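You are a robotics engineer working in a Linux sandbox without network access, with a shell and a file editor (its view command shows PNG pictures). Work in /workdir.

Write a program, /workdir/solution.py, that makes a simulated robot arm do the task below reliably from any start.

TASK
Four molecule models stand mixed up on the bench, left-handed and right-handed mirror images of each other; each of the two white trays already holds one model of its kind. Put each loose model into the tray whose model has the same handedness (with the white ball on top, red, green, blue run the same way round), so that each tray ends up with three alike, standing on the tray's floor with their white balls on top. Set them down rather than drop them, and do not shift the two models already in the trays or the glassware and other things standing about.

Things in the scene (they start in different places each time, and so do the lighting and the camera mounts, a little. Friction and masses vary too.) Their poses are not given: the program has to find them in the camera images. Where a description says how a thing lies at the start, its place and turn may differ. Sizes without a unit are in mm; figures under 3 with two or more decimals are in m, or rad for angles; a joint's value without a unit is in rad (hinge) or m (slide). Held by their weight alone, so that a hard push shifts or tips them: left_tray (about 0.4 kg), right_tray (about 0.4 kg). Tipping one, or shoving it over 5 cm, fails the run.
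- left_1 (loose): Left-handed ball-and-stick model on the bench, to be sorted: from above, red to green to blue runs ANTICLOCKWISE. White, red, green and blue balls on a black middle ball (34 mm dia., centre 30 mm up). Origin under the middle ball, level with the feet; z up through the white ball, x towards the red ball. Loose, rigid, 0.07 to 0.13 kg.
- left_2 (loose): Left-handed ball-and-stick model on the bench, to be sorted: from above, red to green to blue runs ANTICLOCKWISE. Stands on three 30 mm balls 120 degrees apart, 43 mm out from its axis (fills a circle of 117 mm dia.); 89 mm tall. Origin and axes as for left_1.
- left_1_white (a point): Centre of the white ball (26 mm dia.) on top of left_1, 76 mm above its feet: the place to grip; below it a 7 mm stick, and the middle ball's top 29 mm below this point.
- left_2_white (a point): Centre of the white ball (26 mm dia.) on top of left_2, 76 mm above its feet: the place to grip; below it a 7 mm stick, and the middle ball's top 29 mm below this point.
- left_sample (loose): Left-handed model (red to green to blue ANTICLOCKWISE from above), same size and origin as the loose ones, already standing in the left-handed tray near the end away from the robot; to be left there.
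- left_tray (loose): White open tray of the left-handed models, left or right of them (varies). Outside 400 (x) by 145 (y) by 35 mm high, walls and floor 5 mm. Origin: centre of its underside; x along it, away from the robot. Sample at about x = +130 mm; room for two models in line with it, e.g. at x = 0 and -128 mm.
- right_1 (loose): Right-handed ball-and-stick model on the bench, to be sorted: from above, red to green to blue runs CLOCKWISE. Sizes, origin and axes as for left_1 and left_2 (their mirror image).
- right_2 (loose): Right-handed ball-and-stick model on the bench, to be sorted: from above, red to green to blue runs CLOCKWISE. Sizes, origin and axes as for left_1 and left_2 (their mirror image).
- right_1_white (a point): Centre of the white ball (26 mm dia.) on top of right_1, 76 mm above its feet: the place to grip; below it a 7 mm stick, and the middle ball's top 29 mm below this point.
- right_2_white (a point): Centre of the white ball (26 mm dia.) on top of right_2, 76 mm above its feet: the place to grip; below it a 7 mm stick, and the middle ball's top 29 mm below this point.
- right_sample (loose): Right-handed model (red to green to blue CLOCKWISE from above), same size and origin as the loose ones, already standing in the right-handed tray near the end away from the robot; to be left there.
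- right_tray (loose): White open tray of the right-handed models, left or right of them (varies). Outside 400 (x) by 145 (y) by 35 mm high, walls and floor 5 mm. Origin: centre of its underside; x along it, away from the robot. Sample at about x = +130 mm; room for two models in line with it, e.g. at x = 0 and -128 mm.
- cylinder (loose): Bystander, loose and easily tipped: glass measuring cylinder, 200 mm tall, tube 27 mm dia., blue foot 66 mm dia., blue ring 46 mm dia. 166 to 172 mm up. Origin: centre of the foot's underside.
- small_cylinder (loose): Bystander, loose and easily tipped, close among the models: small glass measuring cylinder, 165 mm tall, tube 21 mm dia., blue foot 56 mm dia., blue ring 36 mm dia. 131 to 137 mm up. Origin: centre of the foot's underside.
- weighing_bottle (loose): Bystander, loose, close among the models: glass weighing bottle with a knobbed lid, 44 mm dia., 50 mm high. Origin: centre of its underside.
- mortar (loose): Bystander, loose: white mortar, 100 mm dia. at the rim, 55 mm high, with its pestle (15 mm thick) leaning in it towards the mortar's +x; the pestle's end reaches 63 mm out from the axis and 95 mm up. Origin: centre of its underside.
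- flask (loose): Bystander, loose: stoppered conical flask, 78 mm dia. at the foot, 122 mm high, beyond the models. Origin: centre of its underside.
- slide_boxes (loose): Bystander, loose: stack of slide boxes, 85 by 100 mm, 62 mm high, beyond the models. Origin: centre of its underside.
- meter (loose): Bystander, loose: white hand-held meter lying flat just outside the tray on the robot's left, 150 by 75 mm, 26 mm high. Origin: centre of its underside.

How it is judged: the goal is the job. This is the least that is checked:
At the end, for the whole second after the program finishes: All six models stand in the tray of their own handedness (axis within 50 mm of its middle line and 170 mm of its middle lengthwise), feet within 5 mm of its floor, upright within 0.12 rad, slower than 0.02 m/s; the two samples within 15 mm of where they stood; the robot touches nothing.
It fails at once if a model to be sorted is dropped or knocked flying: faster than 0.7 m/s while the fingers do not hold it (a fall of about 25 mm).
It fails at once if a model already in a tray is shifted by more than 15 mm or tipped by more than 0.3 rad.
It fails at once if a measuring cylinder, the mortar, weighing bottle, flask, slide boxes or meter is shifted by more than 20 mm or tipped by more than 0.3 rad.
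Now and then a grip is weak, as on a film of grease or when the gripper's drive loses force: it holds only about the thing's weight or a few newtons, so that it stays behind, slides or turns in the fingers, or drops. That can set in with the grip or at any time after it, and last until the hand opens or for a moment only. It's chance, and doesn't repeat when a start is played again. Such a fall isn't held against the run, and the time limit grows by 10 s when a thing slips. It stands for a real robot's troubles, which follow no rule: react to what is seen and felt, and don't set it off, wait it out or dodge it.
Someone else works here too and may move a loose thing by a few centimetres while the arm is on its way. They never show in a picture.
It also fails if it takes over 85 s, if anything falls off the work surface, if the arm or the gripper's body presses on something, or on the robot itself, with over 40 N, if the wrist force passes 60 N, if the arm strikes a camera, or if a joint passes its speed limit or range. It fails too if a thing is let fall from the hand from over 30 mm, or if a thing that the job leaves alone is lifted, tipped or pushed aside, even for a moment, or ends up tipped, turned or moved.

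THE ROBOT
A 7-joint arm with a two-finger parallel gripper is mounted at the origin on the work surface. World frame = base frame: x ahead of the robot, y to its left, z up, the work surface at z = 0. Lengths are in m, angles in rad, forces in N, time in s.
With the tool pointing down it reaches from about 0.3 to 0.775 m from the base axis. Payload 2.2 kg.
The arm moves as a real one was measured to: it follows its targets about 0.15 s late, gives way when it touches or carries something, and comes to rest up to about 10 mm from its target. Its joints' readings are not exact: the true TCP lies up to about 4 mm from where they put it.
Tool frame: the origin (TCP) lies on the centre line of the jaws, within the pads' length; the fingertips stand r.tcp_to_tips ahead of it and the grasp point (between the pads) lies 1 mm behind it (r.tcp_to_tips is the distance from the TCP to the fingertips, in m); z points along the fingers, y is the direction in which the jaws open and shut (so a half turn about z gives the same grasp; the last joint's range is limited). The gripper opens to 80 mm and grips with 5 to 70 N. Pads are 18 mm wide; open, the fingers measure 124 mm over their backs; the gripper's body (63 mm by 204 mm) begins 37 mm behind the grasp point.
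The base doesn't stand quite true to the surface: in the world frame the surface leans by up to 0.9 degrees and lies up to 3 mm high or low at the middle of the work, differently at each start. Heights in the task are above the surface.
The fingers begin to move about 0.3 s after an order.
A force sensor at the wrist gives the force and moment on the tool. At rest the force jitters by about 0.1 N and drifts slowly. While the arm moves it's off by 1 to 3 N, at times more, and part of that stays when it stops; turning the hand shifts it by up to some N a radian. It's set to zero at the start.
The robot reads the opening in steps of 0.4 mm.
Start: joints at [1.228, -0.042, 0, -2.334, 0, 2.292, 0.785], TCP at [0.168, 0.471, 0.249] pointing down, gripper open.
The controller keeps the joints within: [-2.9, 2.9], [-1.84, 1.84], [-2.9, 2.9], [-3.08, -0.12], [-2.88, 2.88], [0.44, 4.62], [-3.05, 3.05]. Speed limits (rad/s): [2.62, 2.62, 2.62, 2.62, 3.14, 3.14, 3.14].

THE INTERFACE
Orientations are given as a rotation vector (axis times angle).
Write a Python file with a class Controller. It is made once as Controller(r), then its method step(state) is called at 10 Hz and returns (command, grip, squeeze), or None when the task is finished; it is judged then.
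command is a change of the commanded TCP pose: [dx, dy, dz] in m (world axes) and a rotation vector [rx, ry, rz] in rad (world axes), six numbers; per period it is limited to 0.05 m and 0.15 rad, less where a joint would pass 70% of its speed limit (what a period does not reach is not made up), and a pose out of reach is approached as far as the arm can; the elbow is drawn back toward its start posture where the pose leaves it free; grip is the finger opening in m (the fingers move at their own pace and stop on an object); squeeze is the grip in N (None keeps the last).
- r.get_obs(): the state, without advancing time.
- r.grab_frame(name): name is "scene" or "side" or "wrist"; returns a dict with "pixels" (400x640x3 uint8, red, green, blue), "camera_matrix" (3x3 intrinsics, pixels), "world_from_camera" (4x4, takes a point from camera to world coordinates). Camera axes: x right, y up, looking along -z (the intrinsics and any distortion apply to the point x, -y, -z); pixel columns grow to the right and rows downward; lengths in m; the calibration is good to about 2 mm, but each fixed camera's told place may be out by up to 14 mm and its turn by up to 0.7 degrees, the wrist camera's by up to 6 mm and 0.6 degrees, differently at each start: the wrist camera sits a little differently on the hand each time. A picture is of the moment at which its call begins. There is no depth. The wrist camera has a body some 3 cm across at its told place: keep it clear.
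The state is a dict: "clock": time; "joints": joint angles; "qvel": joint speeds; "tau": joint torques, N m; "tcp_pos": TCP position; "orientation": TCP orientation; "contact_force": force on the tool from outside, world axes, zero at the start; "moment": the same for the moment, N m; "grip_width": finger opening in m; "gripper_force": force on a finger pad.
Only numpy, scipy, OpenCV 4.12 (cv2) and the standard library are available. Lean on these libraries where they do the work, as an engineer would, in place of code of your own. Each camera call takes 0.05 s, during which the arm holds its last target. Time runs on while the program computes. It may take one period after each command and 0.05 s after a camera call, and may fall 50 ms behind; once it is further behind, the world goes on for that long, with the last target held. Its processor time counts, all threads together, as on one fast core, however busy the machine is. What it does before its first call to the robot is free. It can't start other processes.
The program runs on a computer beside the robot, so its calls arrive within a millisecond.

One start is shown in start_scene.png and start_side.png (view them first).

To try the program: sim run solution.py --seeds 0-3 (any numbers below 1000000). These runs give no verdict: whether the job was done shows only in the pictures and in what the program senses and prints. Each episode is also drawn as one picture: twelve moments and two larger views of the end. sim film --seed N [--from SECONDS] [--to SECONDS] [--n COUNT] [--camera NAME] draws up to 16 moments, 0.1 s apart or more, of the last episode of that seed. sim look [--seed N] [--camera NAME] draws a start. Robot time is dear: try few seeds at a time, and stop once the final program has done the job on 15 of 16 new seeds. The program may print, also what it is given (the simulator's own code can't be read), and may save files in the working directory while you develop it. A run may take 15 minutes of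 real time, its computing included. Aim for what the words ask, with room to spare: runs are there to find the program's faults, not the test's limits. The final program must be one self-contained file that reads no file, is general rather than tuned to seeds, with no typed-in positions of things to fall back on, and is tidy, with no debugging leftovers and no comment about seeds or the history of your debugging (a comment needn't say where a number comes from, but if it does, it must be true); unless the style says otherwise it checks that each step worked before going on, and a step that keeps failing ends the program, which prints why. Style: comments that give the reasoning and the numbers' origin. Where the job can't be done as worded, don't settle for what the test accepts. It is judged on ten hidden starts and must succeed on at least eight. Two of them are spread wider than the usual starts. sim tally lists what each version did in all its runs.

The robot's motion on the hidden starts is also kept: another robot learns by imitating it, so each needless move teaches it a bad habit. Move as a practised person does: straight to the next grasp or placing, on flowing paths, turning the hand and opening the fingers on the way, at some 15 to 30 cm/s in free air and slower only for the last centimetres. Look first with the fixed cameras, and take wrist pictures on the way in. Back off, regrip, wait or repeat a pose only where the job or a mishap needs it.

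View /workdir/start_scene.png

View /workdir/start_side.png

```bash
cd /workdir; ls -la; sim --help; sim run --help; sim look --help; sim film --help; nproc; python3 -c "import cv2, scipy, numpy; print(cv2.__version__, scipy.__version__, numpy.__version__)"
```

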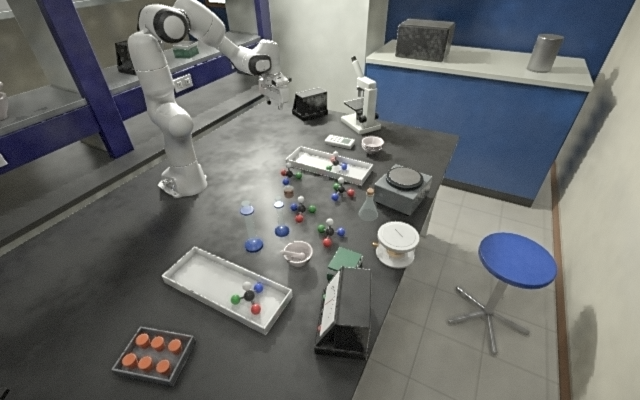

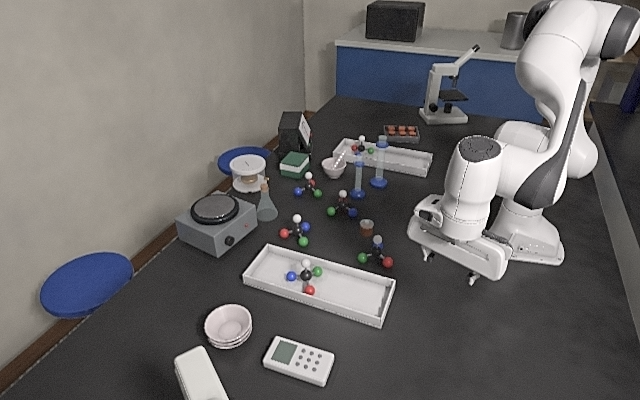

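```text
total 740
drwxr-xr-x  3 agent agent   4096 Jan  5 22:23 .
drwxr-xr-x 23 root  root    4096 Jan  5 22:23 ..
drwxr-xr-x  2 agent agent   4096 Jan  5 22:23 pics
-rw-r--r--  1 agent agent 358684 Jan  1  1970 start_scene.png
-rw-r--r--  1 agent agent 383976 Jan  1  1970 start_side.png
usage: sim [-h] {run,look,film,tally} ...

positional arguments:
  {run,look,film,tally}

options:
  -h, --help            show this help message and exit
usage: sim run [-h] [--seeds SEEDS] [--film] program

positional arguments:
  program

options:
  -h, --help     show this help message and exit
  --seeds SEEDS
  --film
usage: sim look [-h] [--seed SEED] [--camera CAMERA]

options:
  -h, --help       show this help message and exit
  --seed SEED
  --camera CAMERA
usage: sim film [-h] [--seed SEED] [--from START] [--to STOP] [--n N]
                [--camera CAMERA]

options:
  -h, --help       show this help message and exit
  --seed SEED
  --from START
  --to STOP
  --n N
  --camera CAMERA
4
4.12.0 1.16.1 2.3.5
```

```bash
cd /workdir; mkdir -p data; cat > cap.py <<'E'
import numpy as np, pickle, os, time
class Controller:
    def __init__(s,r):
        s.r=r
    def step(s,st):
        d={n:s.r.grab_frame(n) for n in("scene","side","wrist")}
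        d['st']=st
        k=int(abs(d['scene']['world_from_camera'][0,3])*1e7)%100000
        pickle.dump(d,open(f'/workdir/data/s_{k}.pkl','wb'))
        np.set_printoptions(precision=4,suppress=True)
        print(k,s.r.tcp_to_tips,st,[a for a in dir(s.r) if a[0]!='_'])
        for n in("scene","side","wrist"): print(n,{a:b for a,b in d[n].items() if a!='pixels'})
        return None
E
time sim run cap.py --seeds 0-3; ls data pics; sim look --seed 4 --camera wrist
```

```text
seed 0: ran (1.45 s)
  peaks (forces smoothed over 0.04 s; joint_speed as a share of its limit): {'wrist_N': 0.04, 'joint_speed': 0.0}
  printed:
    42952 0.008 {'clock': 0.0, 'joints': array([ 1.2279, -0.0426,  0.0001, -2.3373, -0.    ,  2.2922,  0.7854]), 'qvel': array([-0.0032, -0.0013, -0.0027,  0.0001,  0.0017,  0.0049,  0.0006]), 'tau': array([ -0.0847, -27.1626,  -0.1235,  21.2775,   0.471 ,   2.4502,
             0.0412]), 'tcp_pos': array([0.1676, 0.4698, 0.2483]), 'orientation': array([ 2.5666,  1.8092, -0.0032]), 'contact_force': array([0., 0., 0.]), 'moment': array([-0.0016, -0.001 , -0.0024]), 'gripper_force': 0.0, 'grip_width': 0.080514} ['Unreachable', 'get_obs', 'grab_frame', 'tcp_to_tips']
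    scene {'camera_matrix': array([[326.4881,   0.    , 321.5141],
           [  0.    , 326.4881, 201.4221],
           [  0.    ,   0.    ,   1.    ]]), 'world_from_camera': array([[ 0.8946, -0.2829,  0.3459,  1.0743],
           [ 0.4469,  0.5616, -0.6964, -0.7813],
           [ 0.0027,  0.7776,  0.6288,  0.8823],
           [ 0.    ,  0.    ,  0.    ,  1.    ]])}
    side {'camera_matrix': array([[400.5301,   0.    , 315.3285],
           [  0.    , 400.5301, 198.9232],
           [  0.    ,   0.    ,   1.    ]]), 'world_from_camera': array([[-0.9059,  0.2436, -0.3465,  0.1763],
           [-0.4232, -0.4884,  0.7631,  1.129 ],
           [ 0.0167,  0.8379,  0.5455,  0.8017],
           [ 0.    ,  0.    ,  0.    ,  1.    ]])}
    wrist {'camera_matrix': array([[433.8715,   0.    , 318.7378],
           [  0.    , 433.8715, 196.6648],
           [  0.    ,   0.    ,   1.    ]]), 'world_from_camera': array([[ 0.9421,  0.3131,  0.1201,  0.2104],
           [-0.3353,  0.8791,  0.3387,  0.5378],
           [ 0.0004, -0.3593,  0.9332,  0.332 ],
           [ 0.    ,  0.    ,  0.    ,  1.    ]])}
seed 1: ran (1.45 s)
  peaks (forces smoothed over 0.04 s; joint_speed as a share of its limit): {'wrist_N': 0.03, 'joint_speed': 0.0}
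  printed:
    7218 0.008 {'clock': 0.0, 'joints': array([ 1.2279, -0.0426,  0.0001, -2.3373,  0.    ,  2.2923,  0.7854]), 'qvel': array([-0.0028,  0.0008,  0.0033,  0.0034,  0.0021,  0.0025,  0.0012]), 'tau': array([ -0.3232, -26.8731,  -0.3652,  21.4172,   0.4829,   2.4737,
             0.0408]), 'tcp_pos': array([0.1676, 0.4698, 0.2483]), 'orientation': array([ 2.5666,  1.8092, -0.0032]), 'contact_force': array([0., 0., 0.]), 'moment': array([ 0.0024, -0.0054,  0.0016]), 'gripper_force': 0.0, 'grip_width': 0.080514} ['Unreachable', 'get_obs', 'grab_frame', 'tcp_to_tips']
    scene {'camera_matrix': array([[326.4881,   0.    , 321.5141],
           [  0.    , 326.4881, 201.4221],
           [  0.    ,   0.    ,   1.    ]]), 'world_from_camera': array([[ 0.895 , -0.2692,  0.3556,  1.0907],
           [ 0.446 ,  0.5437, -0.711 , -0.7922],
           [-0.0019,  0.795 ,  0.6067,  0.8361],
           [ 0.    ,  0.    ,  0.    ,  1.    ]])}
    side {'camera_matrix': array([[400.5301,   0.    , 315.3285],
           [  0.    , 400.5301, 198.9232],
           [  0.    ,   0.    ,   1.    ]]), 'world_from_camera': array([[-0.9179,  0.2131, -0.3347,  0.1859],
           [-0.3968, -0.5004,  0.7695,  1.1498],
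           [-0.0035,  0.8391,  0.5439,  0.8104],
           [ 0.    ,  0.    ,  0.    ,  1.    ]])}
    wrist {'camera_matrix': array([[433.8715,   0.    , 318.7378],
           [  0.    , 433.8715, 196.6648],
           [  0.    ,   0.    ,   1.    ]]), 'world_from_camera': array([[ 0.9421,  0.3131,  0.1201,  0.2104],
           [-0.3353,  0.8791,  0.3387,  0.5378],
           [ 0.0004, -0.3593,  0.9332,  0.332 ],
           [ 0.    ,  0.    ,  0.    ,  1.    ]])}
seed 2: ran (1.45 s)
  peaks (forces smoothed over 0.04 s; joint_speed as a share of its limit): {'wrist_N': 0.04, 'joint_speed': 0.0}
  printed:
    85263 0.008 {'clock': 0.0, 'joints': array([ 1.2279, -0.0426,  0.0001, -2.3373, -0.    ,  2.2923,  0.7854]), 'qvel': array([ 0.002 ,  0.0011,  0.002 , -0.0024,  0.0016,  0.0011,  0.0003]), 'tau': array([ -0.0267, -27.2269,  -0.0683,  21.2458,   0.4701,   2.4453,
             0.037 ]), 'tcp_pos': array([0.1676, 0.4698, 0.2483]), 'orientation': array([ 2.5666,  1.8092, -0.0031]), 'contact_force': array([0., 0., 0.]), 'moment': array([ 0.0006,  0.0031, -0.0017]), 'gripper_force': 0.0, 'grip_width': 0.080514} ['Unreachable', 'get_obs', 'grab_frame', 'tcp_to_tips']
    scene {'camera_matrix': array([[326.4881,   0.    , 321.5141],
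           [  0.    , 326.4881, 201.4221],
           [  0.    ,   0.    ,   1.    ]]), 'world_from_camera': array([[ 0.8942, -0.2746,  0.3536,  1.0885],
           [ 0.4476,  0.5667, -0.6918, -0.7702],
           [-0.0104,  0.7768,  0.6297,  0.8565],
           [ 0.    ,  0.    ,  0.    ,  1.    ]])}
    side {'camera_matrix': array([[400.5301,   0.    , 315.3285],
           [  0.    , 400.5301, 198.9232],
           [  0.    ,   0.    ,   1.    ]]), 'world_from_camera': array([[-0.9064,  0.2257, -0.357 ,  0.1721],
           [-0.4223, -0.5023,  0.7546,  1.1493],
           [-0.009 ,  0.8347,  0.5506,  0.838 ],
           [ 0.    ,  0.    ,  0.    ,  1.    ]])}
    wrist {'camera_matrix': array([[433.8715,   0.    , 318.7378],
           [  0.    , 433.8715, 196.6648],
           [  0.    ,   0.    ,   1.    ]]), 'world_from_camera': array([[ 0.9421,  0.3131,  0.1201,  0.2104],
           [-0.3353,  0.8791,  0.3387,  0.5378],
           [ 0.0004, -0.3593,  0.9332,  0.332 ],
           [ 0.    ,  0.    ,  0.    ,  1.    ]])}
seed 3: ran (1.45 s)
  peaks (forces smoothed over 0.04 s; joint_speed as a share of its limit): {'wrist_N': 0.04, 'joint_speed': 0.0}
  printed:
    97226 0.008 {'clock': 0.0, 'joints': array([ 1.2279, -0.0426,  0.    , -2.3373,  0.    ,  2.2923,  0.7854]), 'qvel': array([ 0.0003,  0.0019, -0.0005, -0.0015,  0.0002, -0.0021, -0.    ]), 'tau': array([  0.3523, -27.1875,   0.3219,  21.2584,   0.4658,   2.4503,
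             0.0409]), 'tcp_pos': array([0.1677, 0.4697, 0.2483]), 'orientation': array([ 2.5667,  1.8091, -0.0032]), 'contact_force': array([0., 0., 0.]), 'moment': array([-0.0016, -0.0022, -0.0034]), 'gripper_force': 0.0, 'grip_width': 0.080514} ['Unreachable', 'get_obs', 'grab_frame', 'tcp_to_tips']
    scene {'camera_matrix': array([[326.4881,   0.    , 321.5141],
           [  0.    , 326.4881, 201.4221],
           [  0.    ,   0.    ,   1.    ]]), 'world_from_camera': array([[ 0.8893, -0.3016,  0.3438,  1.0797],
           [ 0.4572,  0.5677, -0.6846, -0.7786],
           [ 0.0113,  0.766 ,  0.6427,  0.8673],
           [ 0.    ,  0.    ,  0.    ,  1.    ]])}
    side {'camera_matrix': array([[400.5301,   0.    , 315.3285],
           [  0.    , 400.5301, 198.9232],
           [  0.    ,   0.    ,   1.    ]]), 'world_from_camera': array([[-0.9118,  0.2039, -0.3563,  0.1436],
           [-0.4105, -0.4629,  0.7856,  1.1638],
           [-0.0047,  0.8626,  0.5059,  0.7897],
           [ 0.    ,  0.    ,  0.    ,  1.    ]])}
    wrist {'camera_matrix': array([[433.8715,   0.    , 318.7378],
           [  0.    , 433.8715, 196.6648],
           [  0.    ,   0.    ,   1.    ]]), 'world_from_camera': array([[ 0.9421,  0.3131,  0.1201,  0.2105],
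           [-0.3354,  0.8791,  0.3387,  0.5378],
           [ 0.0004, -0.3593,  0.9332,  0.332 ],
           [ 0.    ,  0.    ,  0.    ,  1.    ]])}
4 run
data:
s_42952.pkl
s_7218.pkl
s_85263.pkl
s_97226.pkl

pics:
picture: /workdir/pics/look_1.png

real	0m4.302s
user	0m0.027s
sys	0m0.003s
```

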